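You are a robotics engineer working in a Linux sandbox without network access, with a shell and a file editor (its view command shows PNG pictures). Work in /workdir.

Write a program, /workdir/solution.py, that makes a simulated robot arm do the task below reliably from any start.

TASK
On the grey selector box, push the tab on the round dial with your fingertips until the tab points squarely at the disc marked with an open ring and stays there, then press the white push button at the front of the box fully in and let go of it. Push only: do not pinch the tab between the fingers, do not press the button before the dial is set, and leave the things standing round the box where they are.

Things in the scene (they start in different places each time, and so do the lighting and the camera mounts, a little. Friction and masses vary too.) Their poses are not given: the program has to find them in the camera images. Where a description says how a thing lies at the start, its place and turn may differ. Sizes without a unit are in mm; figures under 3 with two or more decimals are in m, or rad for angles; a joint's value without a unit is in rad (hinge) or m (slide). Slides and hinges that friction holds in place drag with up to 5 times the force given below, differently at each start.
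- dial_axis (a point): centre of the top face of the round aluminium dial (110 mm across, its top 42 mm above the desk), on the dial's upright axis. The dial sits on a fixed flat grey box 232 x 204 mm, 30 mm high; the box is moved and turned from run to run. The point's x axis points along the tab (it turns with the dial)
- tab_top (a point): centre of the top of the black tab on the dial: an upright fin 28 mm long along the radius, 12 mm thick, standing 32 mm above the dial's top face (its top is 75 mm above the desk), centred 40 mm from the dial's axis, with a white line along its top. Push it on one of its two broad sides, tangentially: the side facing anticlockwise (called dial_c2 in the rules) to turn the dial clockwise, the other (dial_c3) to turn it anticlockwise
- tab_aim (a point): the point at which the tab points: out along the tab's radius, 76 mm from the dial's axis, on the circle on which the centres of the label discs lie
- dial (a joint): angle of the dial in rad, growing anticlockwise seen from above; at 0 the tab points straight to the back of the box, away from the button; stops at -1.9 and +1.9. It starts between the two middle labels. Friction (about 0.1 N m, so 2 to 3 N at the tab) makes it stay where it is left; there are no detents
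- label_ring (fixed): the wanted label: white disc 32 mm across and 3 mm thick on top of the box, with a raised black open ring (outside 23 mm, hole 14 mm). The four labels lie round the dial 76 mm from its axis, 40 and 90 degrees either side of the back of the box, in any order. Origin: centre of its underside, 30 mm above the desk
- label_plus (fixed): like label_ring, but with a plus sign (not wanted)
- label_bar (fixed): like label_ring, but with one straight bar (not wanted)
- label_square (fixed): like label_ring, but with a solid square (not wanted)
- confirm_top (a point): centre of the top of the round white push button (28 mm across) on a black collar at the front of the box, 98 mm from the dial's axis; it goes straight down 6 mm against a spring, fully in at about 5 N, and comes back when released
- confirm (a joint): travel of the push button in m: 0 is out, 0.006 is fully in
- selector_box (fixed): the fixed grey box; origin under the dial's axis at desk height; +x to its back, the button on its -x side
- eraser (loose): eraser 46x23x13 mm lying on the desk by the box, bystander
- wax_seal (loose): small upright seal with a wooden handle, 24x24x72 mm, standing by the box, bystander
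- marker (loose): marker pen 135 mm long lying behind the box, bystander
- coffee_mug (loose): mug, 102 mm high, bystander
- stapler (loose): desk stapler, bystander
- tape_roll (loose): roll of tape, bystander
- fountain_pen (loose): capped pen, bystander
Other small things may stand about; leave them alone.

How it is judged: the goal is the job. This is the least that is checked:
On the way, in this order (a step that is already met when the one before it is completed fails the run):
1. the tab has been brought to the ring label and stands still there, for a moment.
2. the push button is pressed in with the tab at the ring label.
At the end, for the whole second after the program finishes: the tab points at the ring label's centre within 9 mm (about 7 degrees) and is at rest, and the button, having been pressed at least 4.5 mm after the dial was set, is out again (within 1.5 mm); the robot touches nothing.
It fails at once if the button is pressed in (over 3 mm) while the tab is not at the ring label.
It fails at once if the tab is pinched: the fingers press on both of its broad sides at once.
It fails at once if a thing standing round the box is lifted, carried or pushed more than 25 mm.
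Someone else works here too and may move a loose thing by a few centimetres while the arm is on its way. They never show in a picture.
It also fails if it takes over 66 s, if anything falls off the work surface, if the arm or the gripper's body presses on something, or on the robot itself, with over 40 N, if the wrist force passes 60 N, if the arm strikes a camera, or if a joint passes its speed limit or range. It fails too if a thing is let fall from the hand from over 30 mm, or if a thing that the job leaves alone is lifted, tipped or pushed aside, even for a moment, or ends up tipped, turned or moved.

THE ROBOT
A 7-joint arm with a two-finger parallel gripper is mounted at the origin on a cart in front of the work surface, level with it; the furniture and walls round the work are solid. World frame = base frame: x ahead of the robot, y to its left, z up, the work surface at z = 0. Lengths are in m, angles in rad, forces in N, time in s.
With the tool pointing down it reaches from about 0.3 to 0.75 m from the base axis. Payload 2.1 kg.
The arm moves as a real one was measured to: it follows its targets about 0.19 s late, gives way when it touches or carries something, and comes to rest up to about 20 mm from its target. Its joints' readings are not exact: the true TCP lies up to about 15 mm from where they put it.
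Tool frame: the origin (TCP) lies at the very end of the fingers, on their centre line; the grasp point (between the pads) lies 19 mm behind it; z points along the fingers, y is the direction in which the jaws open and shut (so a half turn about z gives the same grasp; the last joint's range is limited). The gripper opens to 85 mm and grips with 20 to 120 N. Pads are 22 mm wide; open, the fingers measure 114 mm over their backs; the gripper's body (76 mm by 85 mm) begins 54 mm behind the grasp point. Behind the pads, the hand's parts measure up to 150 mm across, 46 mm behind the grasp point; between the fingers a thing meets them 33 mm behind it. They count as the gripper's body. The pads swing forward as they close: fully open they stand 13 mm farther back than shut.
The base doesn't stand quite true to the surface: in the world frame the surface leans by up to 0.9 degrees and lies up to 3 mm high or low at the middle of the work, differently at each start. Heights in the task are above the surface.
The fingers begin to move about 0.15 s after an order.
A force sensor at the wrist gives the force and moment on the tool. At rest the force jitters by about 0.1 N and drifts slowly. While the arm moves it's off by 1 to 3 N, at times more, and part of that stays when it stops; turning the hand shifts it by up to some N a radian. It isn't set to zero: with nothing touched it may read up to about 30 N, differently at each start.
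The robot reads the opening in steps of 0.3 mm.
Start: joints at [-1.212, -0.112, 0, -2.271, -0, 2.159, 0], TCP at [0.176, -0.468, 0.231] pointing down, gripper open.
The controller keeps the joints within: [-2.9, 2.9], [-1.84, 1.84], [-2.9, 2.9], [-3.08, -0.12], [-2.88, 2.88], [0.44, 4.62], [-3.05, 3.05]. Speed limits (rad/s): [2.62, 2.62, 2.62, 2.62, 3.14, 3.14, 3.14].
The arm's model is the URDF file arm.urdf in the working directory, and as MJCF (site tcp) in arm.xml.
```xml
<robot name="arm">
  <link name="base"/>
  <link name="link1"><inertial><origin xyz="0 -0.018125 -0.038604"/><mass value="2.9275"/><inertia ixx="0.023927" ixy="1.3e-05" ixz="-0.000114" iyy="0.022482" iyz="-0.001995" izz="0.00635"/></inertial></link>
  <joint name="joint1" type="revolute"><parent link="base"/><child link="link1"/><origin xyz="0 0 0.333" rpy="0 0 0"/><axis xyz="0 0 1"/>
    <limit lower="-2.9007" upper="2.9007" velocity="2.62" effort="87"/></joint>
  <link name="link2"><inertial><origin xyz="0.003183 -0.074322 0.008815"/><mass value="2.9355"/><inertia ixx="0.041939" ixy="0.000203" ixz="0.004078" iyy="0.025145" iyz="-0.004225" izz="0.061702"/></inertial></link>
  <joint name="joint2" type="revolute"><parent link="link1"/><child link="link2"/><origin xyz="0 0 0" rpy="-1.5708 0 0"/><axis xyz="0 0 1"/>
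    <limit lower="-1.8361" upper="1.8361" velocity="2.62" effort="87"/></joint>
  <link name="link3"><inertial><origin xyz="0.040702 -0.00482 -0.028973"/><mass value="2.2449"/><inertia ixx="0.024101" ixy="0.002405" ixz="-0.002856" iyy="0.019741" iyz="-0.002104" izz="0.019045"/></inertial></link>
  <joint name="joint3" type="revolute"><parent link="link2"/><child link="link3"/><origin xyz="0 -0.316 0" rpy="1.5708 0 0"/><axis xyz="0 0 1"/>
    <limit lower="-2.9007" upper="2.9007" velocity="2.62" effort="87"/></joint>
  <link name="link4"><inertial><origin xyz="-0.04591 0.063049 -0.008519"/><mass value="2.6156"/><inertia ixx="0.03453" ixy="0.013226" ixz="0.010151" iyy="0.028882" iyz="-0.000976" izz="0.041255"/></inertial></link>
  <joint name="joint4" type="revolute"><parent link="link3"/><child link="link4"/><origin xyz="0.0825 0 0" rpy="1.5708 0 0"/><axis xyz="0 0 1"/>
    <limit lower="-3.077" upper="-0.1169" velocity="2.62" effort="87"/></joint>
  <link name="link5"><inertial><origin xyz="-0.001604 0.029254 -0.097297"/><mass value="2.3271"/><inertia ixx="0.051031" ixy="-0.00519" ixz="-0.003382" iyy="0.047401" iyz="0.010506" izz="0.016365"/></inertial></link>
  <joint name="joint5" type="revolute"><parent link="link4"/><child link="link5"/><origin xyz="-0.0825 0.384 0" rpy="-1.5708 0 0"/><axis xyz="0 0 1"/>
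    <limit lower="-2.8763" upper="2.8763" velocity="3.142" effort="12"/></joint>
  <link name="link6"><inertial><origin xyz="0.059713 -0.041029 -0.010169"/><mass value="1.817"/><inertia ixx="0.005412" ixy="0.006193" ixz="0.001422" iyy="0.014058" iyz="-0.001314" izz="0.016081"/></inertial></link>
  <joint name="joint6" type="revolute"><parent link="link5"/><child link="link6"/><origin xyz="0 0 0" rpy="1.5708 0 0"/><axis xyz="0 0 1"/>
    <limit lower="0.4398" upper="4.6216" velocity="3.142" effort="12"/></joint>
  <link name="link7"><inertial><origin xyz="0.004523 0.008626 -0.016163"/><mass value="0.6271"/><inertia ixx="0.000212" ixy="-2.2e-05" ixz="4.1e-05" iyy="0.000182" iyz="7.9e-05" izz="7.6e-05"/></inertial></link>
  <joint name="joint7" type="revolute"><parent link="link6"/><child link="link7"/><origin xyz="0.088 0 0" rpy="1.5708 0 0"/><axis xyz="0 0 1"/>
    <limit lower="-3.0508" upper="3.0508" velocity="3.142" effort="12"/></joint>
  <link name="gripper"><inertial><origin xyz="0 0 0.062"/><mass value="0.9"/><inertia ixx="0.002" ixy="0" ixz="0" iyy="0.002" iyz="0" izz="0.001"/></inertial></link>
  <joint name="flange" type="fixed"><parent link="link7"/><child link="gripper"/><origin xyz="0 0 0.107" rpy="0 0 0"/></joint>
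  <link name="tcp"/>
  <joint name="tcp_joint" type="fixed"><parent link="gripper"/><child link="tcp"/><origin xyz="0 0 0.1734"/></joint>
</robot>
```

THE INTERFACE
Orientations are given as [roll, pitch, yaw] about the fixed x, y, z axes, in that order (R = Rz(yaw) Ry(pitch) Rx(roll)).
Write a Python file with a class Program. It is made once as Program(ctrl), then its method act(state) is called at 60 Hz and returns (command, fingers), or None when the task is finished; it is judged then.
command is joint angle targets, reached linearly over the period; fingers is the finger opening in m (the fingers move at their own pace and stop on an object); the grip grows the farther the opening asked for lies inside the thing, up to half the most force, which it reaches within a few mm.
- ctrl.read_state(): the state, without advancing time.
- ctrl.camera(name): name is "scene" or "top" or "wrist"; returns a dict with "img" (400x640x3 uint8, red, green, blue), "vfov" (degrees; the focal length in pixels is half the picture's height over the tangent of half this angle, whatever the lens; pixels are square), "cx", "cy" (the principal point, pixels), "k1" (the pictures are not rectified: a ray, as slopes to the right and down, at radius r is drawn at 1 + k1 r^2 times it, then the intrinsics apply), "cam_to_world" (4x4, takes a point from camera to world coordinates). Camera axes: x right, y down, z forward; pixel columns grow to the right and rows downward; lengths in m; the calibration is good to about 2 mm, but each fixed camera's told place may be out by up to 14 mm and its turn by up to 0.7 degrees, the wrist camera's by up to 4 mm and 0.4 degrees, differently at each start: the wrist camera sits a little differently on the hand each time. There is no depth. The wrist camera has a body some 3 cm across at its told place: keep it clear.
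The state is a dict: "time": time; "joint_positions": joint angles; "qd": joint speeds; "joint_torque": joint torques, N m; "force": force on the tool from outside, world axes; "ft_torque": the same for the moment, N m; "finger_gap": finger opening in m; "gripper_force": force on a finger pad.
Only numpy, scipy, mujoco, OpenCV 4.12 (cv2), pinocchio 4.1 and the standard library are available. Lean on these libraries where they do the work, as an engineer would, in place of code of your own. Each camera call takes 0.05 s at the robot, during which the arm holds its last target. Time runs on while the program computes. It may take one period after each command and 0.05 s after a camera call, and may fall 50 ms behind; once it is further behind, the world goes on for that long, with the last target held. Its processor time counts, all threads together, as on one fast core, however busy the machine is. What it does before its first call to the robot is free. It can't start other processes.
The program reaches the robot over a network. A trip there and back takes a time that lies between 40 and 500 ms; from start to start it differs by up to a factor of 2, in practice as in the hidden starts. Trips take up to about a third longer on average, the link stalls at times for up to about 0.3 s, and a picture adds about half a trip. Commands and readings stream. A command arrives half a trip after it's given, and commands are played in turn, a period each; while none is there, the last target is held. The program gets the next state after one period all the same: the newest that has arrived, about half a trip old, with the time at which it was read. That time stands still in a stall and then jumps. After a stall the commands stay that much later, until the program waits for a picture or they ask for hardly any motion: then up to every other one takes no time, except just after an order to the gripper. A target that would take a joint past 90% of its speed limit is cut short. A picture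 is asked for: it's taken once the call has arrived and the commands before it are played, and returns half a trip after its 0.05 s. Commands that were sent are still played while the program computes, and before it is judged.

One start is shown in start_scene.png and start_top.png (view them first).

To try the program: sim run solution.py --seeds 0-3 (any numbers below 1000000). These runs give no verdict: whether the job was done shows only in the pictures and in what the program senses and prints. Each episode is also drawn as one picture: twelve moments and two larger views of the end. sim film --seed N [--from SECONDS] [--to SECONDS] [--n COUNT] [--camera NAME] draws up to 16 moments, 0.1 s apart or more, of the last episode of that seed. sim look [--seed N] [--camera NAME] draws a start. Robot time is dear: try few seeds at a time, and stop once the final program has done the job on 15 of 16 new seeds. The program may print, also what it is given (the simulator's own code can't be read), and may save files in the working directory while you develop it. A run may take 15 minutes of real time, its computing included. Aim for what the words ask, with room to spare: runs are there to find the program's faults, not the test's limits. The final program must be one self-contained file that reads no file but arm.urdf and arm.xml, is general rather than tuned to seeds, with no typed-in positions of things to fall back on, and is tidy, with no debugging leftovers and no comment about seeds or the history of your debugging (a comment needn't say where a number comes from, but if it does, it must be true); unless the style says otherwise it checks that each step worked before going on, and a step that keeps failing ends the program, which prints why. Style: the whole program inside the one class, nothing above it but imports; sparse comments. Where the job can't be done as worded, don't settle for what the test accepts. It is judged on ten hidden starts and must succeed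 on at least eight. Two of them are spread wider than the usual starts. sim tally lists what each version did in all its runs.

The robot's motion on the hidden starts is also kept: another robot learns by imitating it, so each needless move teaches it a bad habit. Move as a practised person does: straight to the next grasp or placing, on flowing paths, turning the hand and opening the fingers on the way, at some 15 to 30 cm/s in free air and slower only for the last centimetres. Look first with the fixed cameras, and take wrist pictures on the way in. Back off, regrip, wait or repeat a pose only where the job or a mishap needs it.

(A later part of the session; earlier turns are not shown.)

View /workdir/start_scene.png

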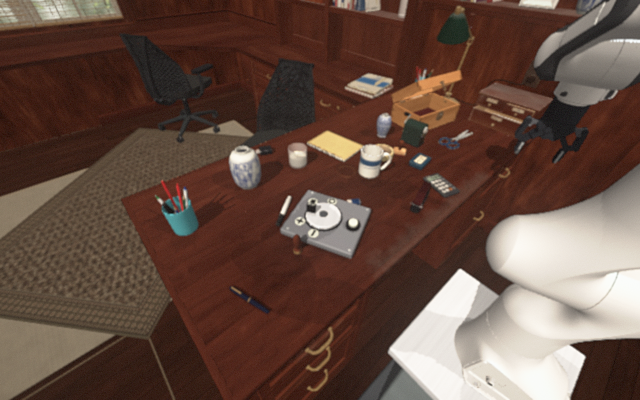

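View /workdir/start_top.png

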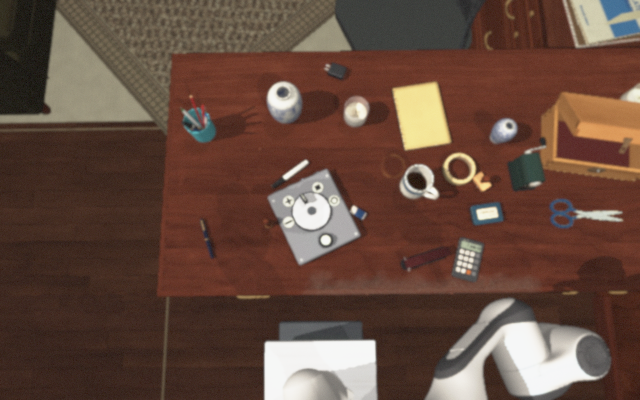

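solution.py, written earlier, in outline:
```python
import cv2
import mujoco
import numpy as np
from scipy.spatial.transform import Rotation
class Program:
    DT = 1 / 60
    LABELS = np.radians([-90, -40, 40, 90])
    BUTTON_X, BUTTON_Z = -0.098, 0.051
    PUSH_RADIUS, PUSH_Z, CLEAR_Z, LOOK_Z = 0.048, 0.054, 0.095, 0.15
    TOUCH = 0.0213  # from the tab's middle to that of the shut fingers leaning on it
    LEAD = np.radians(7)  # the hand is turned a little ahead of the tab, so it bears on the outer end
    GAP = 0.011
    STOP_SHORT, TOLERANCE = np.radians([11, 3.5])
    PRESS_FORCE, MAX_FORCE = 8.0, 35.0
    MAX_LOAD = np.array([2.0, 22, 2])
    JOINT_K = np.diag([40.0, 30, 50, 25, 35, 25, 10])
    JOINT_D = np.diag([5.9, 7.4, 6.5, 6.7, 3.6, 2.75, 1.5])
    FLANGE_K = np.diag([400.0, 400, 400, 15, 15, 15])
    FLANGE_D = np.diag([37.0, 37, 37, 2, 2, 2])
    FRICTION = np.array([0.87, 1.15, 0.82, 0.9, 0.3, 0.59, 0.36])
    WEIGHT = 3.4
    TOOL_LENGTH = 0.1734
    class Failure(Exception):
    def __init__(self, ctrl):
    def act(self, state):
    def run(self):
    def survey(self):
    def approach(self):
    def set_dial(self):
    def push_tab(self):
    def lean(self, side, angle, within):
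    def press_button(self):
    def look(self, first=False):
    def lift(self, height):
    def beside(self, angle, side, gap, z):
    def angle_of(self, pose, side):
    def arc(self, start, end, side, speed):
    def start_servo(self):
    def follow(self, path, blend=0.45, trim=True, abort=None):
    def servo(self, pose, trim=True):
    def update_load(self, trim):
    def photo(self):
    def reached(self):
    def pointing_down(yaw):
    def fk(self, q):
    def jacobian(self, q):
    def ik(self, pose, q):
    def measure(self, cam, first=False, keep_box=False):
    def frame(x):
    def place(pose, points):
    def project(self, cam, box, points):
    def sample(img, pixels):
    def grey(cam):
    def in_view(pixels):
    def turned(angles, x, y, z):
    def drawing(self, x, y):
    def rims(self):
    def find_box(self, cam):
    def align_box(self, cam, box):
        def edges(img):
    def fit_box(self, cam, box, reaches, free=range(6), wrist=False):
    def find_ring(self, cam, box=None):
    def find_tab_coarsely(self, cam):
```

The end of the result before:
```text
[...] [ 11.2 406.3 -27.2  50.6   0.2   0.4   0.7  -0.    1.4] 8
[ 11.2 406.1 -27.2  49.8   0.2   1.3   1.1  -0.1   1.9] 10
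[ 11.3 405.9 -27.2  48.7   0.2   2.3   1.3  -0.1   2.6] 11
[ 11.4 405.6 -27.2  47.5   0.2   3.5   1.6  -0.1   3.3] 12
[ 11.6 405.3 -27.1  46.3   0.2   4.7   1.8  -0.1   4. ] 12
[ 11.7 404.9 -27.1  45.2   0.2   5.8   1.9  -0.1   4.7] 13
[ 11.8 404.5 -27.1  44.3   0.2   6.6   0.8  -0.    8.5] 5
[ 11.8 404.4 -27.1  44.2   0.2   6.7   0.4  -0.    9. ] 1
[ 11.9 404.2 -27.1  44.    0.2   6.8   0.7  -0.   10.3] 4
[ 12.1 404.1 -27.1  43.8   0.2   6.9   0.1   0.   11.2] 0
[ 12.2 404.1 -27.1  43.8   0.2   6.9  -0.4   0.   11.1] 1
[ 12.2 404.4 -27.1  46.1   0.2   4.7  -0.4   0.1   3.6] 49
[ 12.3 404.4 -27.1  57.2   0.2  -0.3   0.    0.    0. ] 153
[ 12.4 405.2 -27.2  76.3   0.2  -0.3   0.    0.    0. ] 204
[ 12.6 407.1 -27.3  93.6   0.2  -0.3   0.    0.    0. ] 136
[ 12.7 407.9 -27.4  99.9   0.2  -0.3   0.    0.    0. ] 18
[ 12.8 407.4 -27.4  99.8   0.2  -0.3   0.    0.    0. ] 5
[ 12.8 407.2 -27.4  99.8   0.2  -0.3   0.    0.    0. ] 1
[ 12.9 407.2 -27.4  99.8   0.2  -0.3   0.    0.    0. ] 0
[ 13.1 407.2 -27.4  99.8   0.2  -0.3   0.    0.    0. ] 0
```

```bash
cd /workdir; cat > dev/wrap.py <<'E'


_P = Program
class Program(_P):
    def __init__(s, ctrl):
        super().__init__(ctrl); s.log=[]; s.pics=[]
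    def act(s, st):
        c=super().act(st)
        if c is None:
            import pickle
            n='data/r_%03d_%03d.pkl'%(s.box0[0,3]*1000,s.box0[1,3]*1000)
            pickle.dump(dict(log=s.log,pics=s.pics,top=s.top,delay=s.delay),open(n,'wb')); print(n)
        else: s.log.append((dict(st),c[0],s.pose.copy(),s.load.copy(),s.stall))
        return c
    def find_box(s,cam):
        r=super().find_box(cam); s.top=cam; s.box0=r[1]; print('top match %.2f delay %.2f'%(r[0],s.delay)); return r
    def fit_box(s,*a,**k):
        s.fit=super().fit_box(*a,**k); return s.fit
    def find_tab(s,*a):
        s.ft=super().find_tab(*a); return s.ft
    def measure(s,cam,**k):
        b=s.box; old=(s.ring,s.tab); r=super().measure(cam,**k); s.pics.append((cam,b,s.fit[0],len(s.log)))
        print('t %.1f ok %d n %d contrast %.2f ring %.0f (%.0f) tab %.1f (%.1f) err %.1f load %s dbox %s'%(s.state['time'],r,s.fit[1],s.ft[1],np.degrees(s.ring),np.degrees(old[0]),np.degrees(s.tab),np.degrees(old[1]),np.degrees(s.tab-s.ring),s.load.round(1),((s.fit[0]-b)[:3,3]*1e3).round(1)))
        return r
E
cat > dev/show.py <<'E'
import sys;sys.path.insert(0,'.')
from solution import *
import pickle
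np.set_printoptions(precision=1,suppress=True,linewidth=200)
p=Program(None);ims=[]
for f in sys.argv[2:]:
    d=pickle.load(open(f,'rb'));L=d['log'];dl=round(d['delay']*60)
    row=[c[0]['img'][...,::-1] for c in d['pics']][:3];row+=[row[0]*0]*(3-len(row));ims.append(np.hstack(row))
    if int(sys.argv[1]):
      print(f,[c[3] for c in d['pics']])
      for i in range(150,len(L),int(sys.argv[1])):
        st=L[i][0];x,R=p.fk(st['joint_positions']);m=L[i-dl][2];G=p.pointing_down(m[3])
        print(i,'%.2f'%st['time'],x*1e3,'e',(x-m[:3])@G*1e3,np.degrees(cv2.Rodrigues(G.T@R)[0].ravel()),'F',(st['force']-L[d['pics'][0][3]][0]['force'])@G,'L',L[i][3],'v %.0f'%(np.linalg.norm(p.jacobian(st['joint_positions'])[:3]@st['qd'])*1e3))
cv2.imwrite('pics/a.png',np.vstack(ims))
E
cat solution.py dev/wrap.py > dev/dbg.py; sim run dev/dbg.py --seeds 0-1
```

```text
seed 0: ran (13.03 s, 0.05 s of it while the program computed)
  peaks (forces smoothed over 0.04 s; joint_speed as a share of its limit): {'wrist_N': 12.1, 'joint_speed': 0.34}
  printed:
    top match 0.89 delay 0.24
    t 3.4 ok 1 n 254 contrast 1.11 ring 40 (40) tab 8.8 (4.0) err -31.2 load [0. 0. 0.] dbox [ 8.7 -3.9  7.8]
    t 6.3 ok 1 n 195 contrast 1.29 ring 40 (40) tab 21.6 (8.8) err -18.4 load [ 1.4 -4.1 -0.4] dbox [-3.2  4.3 -0.1]
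    t 8.4 ok 1 n 221 contrast 1.15 ring 40 (40) tab 38.9 (21.6) err -1.1 load [ 0. -0. -0.] dbox [-3.2  3.9 -0.2]
    Tab set to within 1.1 degrees; button pressed with 11 N and released.
    data/r_562_-01.pkl
seed 1: ran (14.07 s)
  peaks (forces smoothed over 0.04 s; joint_speed as a share of its limit): {'wrist_N': 12.27, 'joint_speed': 0.33}
  printed:
    top match 0.87 delay 0.25
    t 4.2 ok 1 n 257 contrast 1.19 ring -90 (-90) tab -1.0 (-1.0) err 89.0 load [0. 0. 0.] dbox [ 26.1 -17.8   6.3]
    t 7.4 ok 1 n 194 contrast 1.21 ring -90 (-90) tab -75.4 (-1.0) err 14.6 load [ 2.   6.1 -0.8] dbox [-5.  -3.2 -1.5]
    t 9.5 ok 1 n 246 contrast 0.96 ring -90 (-90) tab -89.3 (-75.4) err 0.7 load [ 0.  0. -0.] dbox [-4.7 -3.6 -1.4]
    Tab set to within 0.7 degrees; button pressed with 10 N and released.
    data/r_514_230.pkl
seed 0 drawn, picture: /workdir/pics/film_12_0.png
seed 1 drawn, picture: /workdir/pics/film_12_1.png
2 run
```

```bash
cd /workdir; python3 dev/show.py 8 data/r_*.pkl
```

View /workdir/pics/a.png

View /workdir/pics/film_12_1.png

```text
data/r_514_230.pkl [219, 395, 500]
150 2.73 [426.   48.4 207. ] e [0.8 0.6 0.2] [-0.  -0.2  0.4] F [ 1.5  4.6 -2.4] L [0. 0. 0.] v 289
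158 2.86 [443.   83.1 205.9] e [ 0.9  0.6 -0.1] [-0.  -0.2  0.5] F [ 1.8  2.1 -0.6] L [0. 0. 0.] v 290
166 2.99 [460.2 117.6 204.8] e [ 1.1  1.  -0.4] [-0.  -0.1  0.4] F [-0.8  2.3 -1. ] L [0. 0. 0.] v 292
174 3.12 [477.6 152.2 203.5] e [ 1.5  1.4 -0.5] [0.  0.1 0.4] F [ 0.1  2.7 -2.3] L [0. 0. 0.] v 286
182 3.26 [494.1 186.3 202.1] e [ 1.2  1.5 -0.9] [0.  0.  0.3] F [ 1.   0.7 -0.7] L [0. 0. 0.] v 282
190 3.39 [509.5 217.9 198. ] e [ 1.8  0.9 -2.1] [0.  0.  0.1] F [ 0.4  1.6 -1.9] L [0. 0. 0.] v 244
198 3.52 [520.4 242.1 186.8] e [ 0.9  0.7 -2.5] [-0.  -0.2 -0.1] F [-1.7 -0.6 -1.2] L [0. 0. 0.] v 202
206 3.66 [529.5 260.4 170.2] e [ 0.7  1.1 -1.3] [-0.  -0.2 -0.1] F [-0.2  0.5 -0.2] L [0. 0. 0.] v 189
214 3.79 [535.9 274.4 155.4] e [0.8 0.5 1.1] [-0.  -0.2  0.1] F [ 0.9  0.5 -0.7] L [0. 0. 0.] v 122
222 4.24 [539.2 282.  149.4] e [ 1.7 -0.9  1.5] [-0.  -0.1  0.2] F [-0.3  0.7 -1.1] L [-0.  0. -0.] v 1
230 4.38 [539.2 282.  149.4] e [ 0.9 -0.2  0.6] [-0.  -0.1  0.2] F [-0.3  0.6 -1.2] L [-0.1  0.  -0.1] v 2
238 4.51 [539.1 282.  149.4] e [ 0.8 -0.3  0.4] [-0.  -0.1  0.1] F [-0.5  0.7 -1.1] L [-0.1  0.1 -0.1] v 1
246 4.64 [540.1 281.3 147.2] e [-0.2 -1.9 -1.7] [-0.  -0.1  0.1] F [-0.2  0.7 -2.6] L [-0.1  0.2 -0. ] v 56
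254 4.78 [546.9 275.7 135.4] e [-0.9 -2.  -3. ] [-0.  -0.   0.2] F [-0.5  1.  -2.3] L [-0.1  0.3 -0. ] v 162
262 4.91 [557.5 266.8 116.3] e [-0.3  0.9 -0.7] [-0.  -0.1  0.2] F [-0.4  1.7 -0.7] L [-0.1  0.3 -0. ] v 173
270 5.04 [563.9 261.3  99.6] e [0.3 3.1 1.3] [-0.  -0.2  0.2] F [-0.4  1.2 -1.1] L [-0.1  0.2 -0. ] v 106
278 5.17 [564.8 261.5  88.2] e [0.5 2.4 0.3] [ 0.  -0.2  0.2] F [-0.5  1.3 -1.6] L [-0.1  0.  -0. ] v 73
286 5.31 [564.9 261.5  77.8] e [ 0.3  2.2 -1.2] [ 0.  -0.1  0.2] F [-0.6  0.6 -1.6] L [-0.2 -0.1 -0. ] v 85
294 5.44 [564.3 261.2  66.7] e [-0.6  1.3 -0.6] [ 0.  -0.1  0.2] F [-0.2  1.  -0.8] L [-0.1 -0.2  0. ] v 74
302 5.58 [565.2 259.   60.5] e [-1.3 -0.3  0.9] [ 0.  -0.2  0.1] F [ 0.2  0.7 -0.8] L [-0.1 -0.1 -0. ] v 40
310 5.71 [567.5 255.   60.2] e [-2.  -1.8  0.7] [ 0.1 -0.1 -0.6] F [-1.4 -4.5  0.9] L [ 0.   0.  -0.1] v 9
318 5.84 [568.6 255.8  60.2] e [-4.  -7.9  0.9] [ 0.1 -0.2 -0.7] F [-1.5 -3.8 -0.7] L [ 0.2  0.9 -0.1] v 14
326 5.97 [570.6 256.   60.2] e [ -6.7 -12.8   1. ] [ 0.1 -0.4 -0.5] F [-3.4 -4.2  0. ] L [ 0.5  2.4 -0.2] v 23
334 6.11 [574.6 252.8  60.1] e [ -8.  -14.2   1.2] [ 0.1 -0.3 -0.4] F [-1.3 -5.7  0.4] L [ 0.8  3.8 -0.2] v 53
342 6.24 [579.7 246.   60.1] e [ -7.4 -12.6   1.3] [ 0.2 -0.2 -0.3] F [-0.8 -5.2 -0.5] L [ 1.2  4.9 -0.3] v 73
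350 6.38 [584.1 236.6  60. ] e [-6.  -9.1  1.5] [ 0.2 -0.2 -0.2] F [ 0.1 -4.4  1.8] L [ 1.5  5.5 -0.3] v 81
358 6.51 [586.9 226.7  59.8] e [-4.4 -5.7  1.7] [ 0.1 -0.3 -0. ] F [ 1.1 -2.6  0. ] L [ 1.7  5.8 -0.4] v 72
366 6.64 [588.  217.7  59.8] e [-3.4 -3.4  1.8] [ 0.  -0.3  0.1] F [ 1.6 -2.2  0.1] L [ 1.8  5.9 -0.5] v 65
374 6.78 [587.9 209.6  59.7] e [-2.7 -1.9  1.9] [ 0.  -0.3  0.1] F [ 1.8 -2.6  1. ] L [ 1.9  6.  -0.6] v 57
382 6.91 [586.9 202.3  59.7] e [-2.2 -1.1  1.9] [ 0.  -0.2  0.1] F [ 3.  -2.   1.1] L [ 2.   6.1 -0.7] v 54
390 7.04 [585.2 195.5  59.6] e [-1.7 -0.5  1.9] [ 0.  -0.2  0.3] F [ 4.3 -3.2  0.8] L [ 2.   6.1 -0.8] v 49
398 7.49 [582.7 189.7  59.6] e [-0.6  1.7  2. ] [-0.1 -0.3  1.5] F [ 4.9 -1.8  0.4] L [ 2.   6.  -0.9] v 1
406 7.62 [582.7 189.7  59.6] e [-1.1  1.   2. ] [-0.1 -0.3  0.5] F [ 4.8 -1.9  0.4] L [ 2.   5.8 -1. ] v 1
414 7.76 [582.7 189.6  59.6] e [-1.1  0.9  2. ] [-0.1 -0.3  0.3] F [ 5.  -2.   0.2] L [ 2.   5.7 -1.1] v 2
422 7.89 [582.1 188.1  59.6] e [-1.3  0.2  2. ] [-0.1 -0.3 -0.1] F [ 4.8 -2.8  1.1] L [ 2.   5.8 -1.2] v 24
430 8.03 [580.5 185.1  59.6] e [-1.1  0.2  1.9] [-0.1 -0.2  0.1] F [ 4.5 -2.8  0.7] L [ 2.   5.8 -1.3] v 24
438 8.16 [578.9 182.2  59.6] e [-0.8  0.2  1.9] [-0.1 -0.2  0.2] F [ 6.4 -3.5  1.3] L [ 2.   5.7 -1.4] v 23
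446 8.29 [577.3 179.9  59.6] e [-0.5  0.5  1.8] [-0.1 -0.2  0.4] F [ 6.1 -2.1  0.6] L [ 2.   5.7 -1.5] v 15
454 8.43 [576.5 178.8  59.6] e [-0.4  0.4  1.8] [-0.1 -0.2  0.2] F [ 6.3 -2.8  1.2] L [ 1.2  3.3 -0.9] v 9
462 8.56 [575.9 178.1  59.6] e [-0.3  0.6  1.8] [-0.1 -0.2  0.3] F [ 6.3 -2.5  1.3] L [ 0.3  0.8 -0.2] v 3
470 8.69 [576.1 178.1  59.6] e [-0.3  0.5  1.8] [-0.1 -0.2  0.3] F [ 6.6 -0.7  1.1] L [ 0.1  0.2 -0. ] v 1
478 8.82 [576.8 178.3  60.5] e [-0.   1.6  1.7] [-0.  -0.2  0.3] F [ 8.4  4.3 -1.1] L [ 0.  0. -0.] v 19
486 8.96 [580.4 179.6  63.9] e [0.4 1.8 0.7] [-0.1 -0.2  0.3] F [ 7.7  4.  -0.8] L [ 0.  0. -0.] v 52
494 9.09 [583.7 181.6  72.9] e [-0.1  0.2  3.2] [-0.2 -0.2  0.2] F [8.1 3.6 0.4] L [ 0.  0. -0.] v 115
502 9.54 [583.8 183.8 105.7] e [ -1.8   0.  -11.8] [-0.1 -0.2  0.1] F [ 7.8  3.5 -1.4] L [ 0.  -0.   0.1] v 7
510 9.68 [583.7 183.8 105.3] e [-1.7  0.4 -3. ] [-0.2 -0.2  0.1] F [ 7.8  3.4 -1.5] L [ 0.2 -0.1  0.3] v 1
518 9.81 [583.7 183.8 105.3] e [-1.7  0.3 -2.7] [-0.2 -0.2  0.1] F [ 7.9  3.6 -1.6] L [ 0.2 -0.1  0.4] v 1
526 9.94 [580.2 183.  103.8] e [-1.1 -1.3 -1.5] [-0.3 -0.2  0.1] F [ 8.3  2.3 -1.1] L [0.3 0.  0.5] v 71
534 10.07 [562.8 179.9 100. ] e [-0.5 -2.   1.1] [-0.3 -0.2  0.1] F [ 8.5  1.5 -1.5] L [0.3 0.  0.5] v 196
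542 10.21 [534.  175.7  97.5] e [-1.   1.   2.1] [-0.3 -0.1  0.1] F [ 8.8  3.7 -2.5] L [0.3 0.  0.5] v 222
550 10.34 [506.2 171.7  96.8] e [-1.4  2.3  1.2] [-0.2 -0.1  0.1] F [ 9.4  3.  -1.8] L [0.3 0.  0.5] v 200
558 10.47 [480.1 167.7  95.8] e [-1.1  2.2  0.4] [-0.2 -0.1  0.1] F [ 8.7  2.9 -1.3] L [0.3 0.  0.5] v 196
566 10.61 [455.7 163.8  93.8] e [-1.1  3.3 -0.6] [-0.1 -0.1  0.1] F [ 8.5  3.7 -1.2] L [0.3 0.  0.5] v 159
574 10.74 [442.8 161.9  86.8] e [-1.5  5.  -2.6] [-0.  -0.1  0.1] F [ 7.5  4.8 -1.8] L [ 0.3 -0.2  0.5] v 86
582 10.88 [442.9 161.6  73. ] e [-1.2  3.8 -1.8] [ 0.1 -0.1  0.2] F [ 7.9  3.8 -1.8] L [ 0.3 -0.4  0.6] v 123
590 11.01 [442.7 161.2  59. ] e [-1.   4.2  2.3] [-0.1 -0.1  0.2] F [ 8.2  3.9 -0.6] L [ 0.4 -0.7  0.5] v 76
598 11.14 [442.7 161.2  54.3] e [-1.1  4.3  2.1] [-0.1 -0.1  0.2] F [ 7.6  5.  -4. ] L [ 0.4 -1.1  1.2] v 1
606 11.28 [442.7 161.2  54.3] e [-1.1  4.3  0.8] [-0.1 -0.1  0.2] F [ 7.6  6.  -4.6] L [ 0.4 -1.1  3.3] v 1
614 11.41 [442.7 161.2  54.3] e [-1.1  4.3  0.8] [-0.1 -0.1  0.2] F [ 7.8  5.9 -4.8] L [ 0.4 -1.1  5.5] v 1
622 11.54 [442.7 161.2  54.3] e [-1.1  4.3  0.8] [-0.1 -0.1  0.2] F [ 7.7  6.  -5. ] L [ 0.4 -1.1  7.6] v 2
630 11.68 [442.5 161.1  53.8] e [-1.1  4.5  1.3] [-0.2 -0.1  0.2] F [ 7.9  4.4 -5.1] L [ 0.4 -1.1  9.7] v 6
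638 11.81 [442.5 161.1  52.4] e [-1.1  4.6  2.7] [-0.2 -0.1  0.2] F [ 7.3  3.8 -5.8] L [ 0.4 -1.1 11.9] v 12
646 11.94 [442.5 161.1  51.8] e [-1.1  4.5  3.3] [-0.2 -0.1  0.2] F [  7.8   6.2 -12.1] L [ 0.4 -1.1 12.4] v 1
654 12.07 [442.5 161.1  51.8] e [-1.1  4.5  3.3] [-0.2 -0.1  0.2] F [  7.7   6.1 -12.7] L [ 0.2 -0.5  6. ] v 1
662 12.21 [442.5 161.1  51.8] e [-1.1  4.5  3.3] [-0.2 -0.1  0.2] F [  7.7   6.2 -13.5] L [ 0.  -0.1  1.4] v 1
670 12.34 [442.6 161.2  52.1] e [-1.1  4.4  3.7] [-0.2 -0.1  0.2] F [ 7.8  5.6 -6.2] L [ 0.  -0.   0.3] v 7
678 12.47 [442.7 161.2  60.4] e [-1.1  4.3  7. ] [-0.2 -0.1  0.2] F [7.8 4.2 0.3] L [ 0.  -0.   0.1] v 136
data/r_562_-01.pkl [173, 326, 436]
150 2.77 [574.2 -69.1 188.6] e [ 3.2 -2.  -0.4] [ 0.  -0.2 -0.3] F [ 0.9 -1.7 -0.4] L [0. 0. 0.] v 206
158 2.90 [589.3 -54.5 172.4] e [ 2.4 -0.9  0.8] [ 0.  -0.1 -0.1] F [ 0.   1.  -1.5] L [0. 0. 0.] v 192
166 3.03 [600.7 -42.7 156.9] e [ 1.9 -0.8  2.4] [ 0.  -0.1  0.1] F [ 0.4  0.6 -1.7] L [0. 0. 0.] v 136
174 3.46 [607.9 -35.1 149.4] e [ 2.8 -2.   2.4] [ 0.  -0.1  0.1] F [-0.9  0.3 -1.2] L [-0.  0. -0.] v 2
182 3.59 [607.9 -35.1 149.4] e [ 1.2 -0.6  0.6] [ 0.  -0.1  0.1] F [-1.   0.3 -1.1] L [-0.1  0.1 -0. ] v 1
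190 3.72 [607.9 -35.1 149.4] e [ 1.2 -0.6  0.5] [ 0.  -0.1  0.1] F [-1.   0.2 -1. ] L [-0.2  0.2 -0.1] v 1
198 3.86 [608.3 -35.2 147.6] e [ 0.9 -0.6 -0.8] [ 0.  -0.1  0.3] F [-0.9  0.5 -2.2] L [-0.2  0.2 -0.1] v 43
206 3.99 [610.7 -35.3 135. ] e [ 0.8 -0.5 -1.4] [ 0.  -0.   0.1] F [-1.2 -0.4 -2.9] L [-0.2  0.2 -0. ] v 149
214 4.12 [613.7 -35.5 113.1] e [ 0.5 -0.5  1.8] [ 0.  -0.1 -0. ] F [-0.8  2.2 -0.1] L [-0.2  0.2 -0. ] v 161
222 4.26 [614.9 -35.6  96.2] e [ 0.2 -0.6  3.7] [ 0.  -0.2  0. ] F [-0.7  1.6 -1. ] L [-0.2  0.3 -0.1] v 93
230 4.38 [615.6 -35.6  86.5] e [ 0.4 -0.6  1.2] [ 0.  -0.1  0. ] F [-1.9  0.2 -0.9] L [-0.2  0.3 -0.1] v 72
238 4.53 [615.5 -35.6  75.5] e [-0.1 -0.6  0.3] [ 0.  -0.1  0.1] F [-0.6  0.3 -1. ] L [-0.2  0.3 -0.1] v 82
246 4.66 [615.1 -34.8  66. ] e [-0.9  0.1  0.7] [ 0.  -0.1 -0. ] F [-0.9  1.7 -0.2] L [-0.2  0.3 -0.1] v 55
254 4.78 [614.8 -30.5  62.8] e [-1.4  0.7  0.7] [ 0.  -0.2  0.2] F [-1.6  1.5 -0.4] L [-0.1  0.2 -0.2] v 51
262 4.92 [615.5 -22.6  63. ] e [-1.3 -1.   0.4] [ 0.  -0.1  0.1] F [-1.4  4.5 -0.3] L [-0.1  0.3 -0.2] v 45
270 5.06 [617.3 -21.3  62.9] e [-2.6  3.8  0.5] [-0.1 -0.1 -0.2] F [-3.7  6.2 -0. ] L [ 0.   0.  -0.2] v 13
278 5.19 [618.9 -20.5  62.9] e [-4.6  8.4  0.5] [-0.1 -0.1 -0.4] F [-5.7  7.7 -0.4] L [ 0.2 -1.1 -0.2] v 14
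286 5.33 [619.8 -19.   63. ] e [-5.5  9.8  0.5] [-0.1 -0.1 -0.1] F [-5.2  6.6  0.3] L [ 0.6 -2.3 -0.3] v 10
294 5.46 [619.8 -17.6  63. ] e [-5.1  8.9  0.5] [-0.1 -0.1  0.1] F [-5.5  7.2 -0.5] L [ 0.9 -3.1 -0.3] v 13
302 5.59 [619.8 -15.3  63. ] e [-4.1  6.9  0.5] [-0.1 -0.1 -0.2] F [-5.5  6.7 -0.7] L [ 1.1 -3.6 -0.3] v 20
310 5.72 [619.7 -12.6  63. ] e [-2.9  4.5  0.5] [-0.1 -0.2 -0.4] F [-4.9  7.7 -1.2] L [ 1.2 -3.9 -0.3] v 18
318 5.86 [619.5 -10.8  62.9] e [-2.2  2.8  0.5] [-0.  -0.2 -0.6] F [-5.1  6.9 -0.9] L [ 1.3 -4.  -0.4] v 11
326 5.99 [619.5  -9.9  63. ] e [-1.9  2.   0.5] [-0.  -0.2 -0.6] F [-4.9  6.9 -1. ] L [ 1.4 -4.1 -0.4] v 3
334 6.42 [619.4  -9.3  62.9] e [-1.6  1.4  0.5] [-0.  -0.2 -0.7] F [-5.2  6.8 -0.7] L [ 1.5 -4.4 -0.4] v 1
342 6.55 [619.4  -9.3  62.9] e [-1.6  1.4  0.5] [-0.  -0.2 -0.7] F [-5.2  6.9 -0.9] L [ 1.6 -4.5 -0.5] v 1
350 6.68 [619.4  -7.9  63. ] e [-1.7  1.3  0.5] [-0.  -0.2 -0.3] F [-4.9  7.9 -1.2] L [ 1.7 -4.6 -0.5] v 24
358 6.82 [619.5  -3.7  63. ] e [-1.2  0.4  0.5] [ 0.  -0.2 -0.4] F [-6.5  7.6 -0.6] L [ 1.8 -4.7 -0.5] v 33
366 6.95 [619.4  -0.   62.9] e [-0.8  0.2  0.5] [ 0.  -0.3 -0.4] F [-7.9  7.1 -2.2] L [ 1.8 -4.6 -0.5] v 23
374 7.08 [619.1   2.9  62.9] e [-0.9  0.4  0.5] [ 0.  -0.3 -0.4] F [-6.5  7.7 -1.5] L [ 1.8 -4.7 -0.6] v 21
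382 7.21 [618.7   5.   62.9] e [-0.8  0.1  0.4] [ 0.1 -0.3 -0.2] F [-6.3  7.6 -0.7] L [ 1.9 -4.7 -0.6] v 13
390 7.34 [618.4   6.6  63. ] e [-0.7 -0.2  0.4] [ 0.1 -0.3 -0.1] F [-6.6  8.5 -0.5] L [ 1.1 -2.7 -0.3] v 10
398 7.48 [618.1   7.5  63. ] e [-0.5 -0.7  0.4] [ 0.1 -0.3 -0.1] F [-6.5  8.1 -0.1] L [ 0.3 -0.6 -0.1] v 2
406 7.62 [618.2   7.4  63. ] e [-0.5 -0.7  0.4] [ 0.  -0.2 -0. ] F [-6.4  7.2 -0.2] L [ 0.1 -0.1 -0. ] v 3
414 7.75 [619.    6.4  63.6] e [-0.3 -1.4  0.5] [-0.  -0.2  0. ] F [-5.   2.7 -0.7] L [ 0. -0. -0.] v 27
422 7.88 [621.8   2.8  66.8] e [-0.2 -0.8 -0.2] [-0.1 -0.1  0.1] F [-5.   2.8 -1.4] L [ 0. -0. -0.] v 53
430 8.02 [624.   -0.6  76.5] e [-0.5  1.1  1.6] [-0.  -0.2  0.1] F [-5.7  3.9  0.5] L [ 0. -0. -0.] v 126
438 8.43 [623.8  -1.5 107.9] e [ -0.8   1.  -12. ] [-0.  -0.1  0.2] F [-5.5  3.2 -1.1] L [ 0.  -0.1  0.1] v 8
446 8.57 [623.6  -1.6 107.3] e [-0.7  0.7 -3.1] [-0.  -0.2  0.2] F [-5.   3.4 -0.9] L [ 0.1 -0.2  0.3] v 1
454 8.71 [623.6  -1.5 107.3] e [-0.6  0.8 -2.7] [-0.  -0.2  0.2] F [-5.   3.5 -1.3] L [ 0.1 -0.2  0.4] v 2
462 8.84 [618.6  -1.5 105.3] e [-0.7  1.2 -1.1] [ 0.1 -0.3  0.2] F [-4.2  4.  -0.8] L [ 0.1 -0.3  0.5] v 89
470 8.97 [598.7  -0.1 101.4] e [-2.   0.3  1.7] [ 0.1 -0.2  0.1] F [-5.5  4.8 -2.1] L [ 0.1 -0.4  0.5] v 208
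478 9.11 [569.3   3.5  99.2] e [-3.5 -3.   2.3] [ 0.1 -0.2  0.1] F [-6.2  2.8 -0.9] L [ 0.1 -0.3  0.5] v 220
486 9.23 [543.5   6.7  98.6] e [-2.4 -3.2  1.2] [ 0.1 -0.2  0.1] F [-5.   2.9 -0.4] L [ 0.1 -0.3  0.5] v 200
494 9.38 [515.6   9.2  97.7] e [-3.2 -4.3  0.6] [ 0.  -0.1  0.1] F [-5.4  3.3 -1.5] L [ 0.1 -0.3  0.5] v 197
502 9.51 [489.4  11.2  96. ] e [-3.3 -4.   0.5] [ 0.  -0.1  0.1] F [-5.8  2.5 -1. ] L [ 0.1 -0.3  0.5] v 193
510 9.64 [468.6  13.   92.3] e [-3.7 -4.4 -0.5] [ 0.  -0.   0.1] F [-6.   4.1 -2.3] L [ 0.2 -0.2  0.5] v 114
518 9.78 [463.1  13.5  82.1] e [-2.8 -3.4 -1.4] [-0.1  0.   0.1] F [-5.6  2.7 -1.5] L [ 0.2 -0.1  0.5] v 103
526 9.90 [463.9  13.5  67.5] e [-2.3 -2.8  0.7] [-0.1  0.   0.1] F [-5.2  2.4 -0.3] L [0.2 0.1 0.5] v 113
534 10.04 [463.5  13.4  56.4] e [-2.7 -3.2  3.6] [ 0.  -0.1  0.1] F [-4.9  1.7 -3.2] L [0.4 0.4 0.4] v 34
542 10.18 [463.6  13.4  55.4] e [-2.7 -3.3  1.1] [ 0.  -0.1  0.1] F [-6.1  1.4 -4.7] L [0.4 0.6 1.6] v 1
550 10.30 [463.6  13.4  55.4] e [-2.7 -3.3  0.5] [ 0.  -0.1  0.1] F [-6.4  1.5 -5. ] L [0.4 0.6 3.7] v 2
558 10.43 [463.6  13.5  55.4] e [-2.7 -3.3  0.5] [ 0.  -0.1  0.1] F [-6.5  1.4 -5. ] L [0.4 0.6 5.9] v 1
566 10.57 [463.5  13.4  55.3] e [-2.8 -3.3  0.7] [ 0.  -0.1  0.1] F [-5.8  1.9 -5.2] L [0.4 0.6 8. ] v 4
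574 10.71 [463.4  13.4  54.5] e [-2.9 -3.4  1.4] [ 0.1 -0.1  0.1] F [-4.7  2.9 -5.8] L [ 0.4  0.6 10.1] v 9
582 10.83 [463.4  13.5  53.3] e [-2.9 -3.4  2.6] [ 0.  -0.1  0.1] F [ -6.2   1.3 -13.2] L [ 0.4  0.6 11.7] v 1
590 10.97 [463.4  13.5  53.4] e [-2.8 -3.4  2.6] [ 0.  -0.1  0.1] F [ -6.4   1.1 -12.4] L [ 0.4  0.6 11.7] v 0
598 11.10 [463.4  13.5  53.3] e [-2.9 -3.4  2.6] [ 0.  -0.1  0.1] F [ -6.6   1.1 -13. ] L [0.1 0.1 2.7] v 1
606 11.24 [463.4  13.5  53.3] e [-2.9 -3.4  2.6] [ 0.1 -0.1  0.1] F [ -6.4   1.  -12.9] L [0.  0.  0.6] v 0
614 11.37 [463.6  13.5  55.9] e [-2.7 -3.3  4.5] [ 0.  -0.1  0.1] F [-6.   2.9 -2.7] L [0.  0.  0.1] v 65
622 11.51 [464.3  13.5  76.2] e [-2.2 -2.8  2.4] [ 0.1 -0.2  0.1] F [-5.1  3.4  1. ] L [0. 0. 0.] v 202
```

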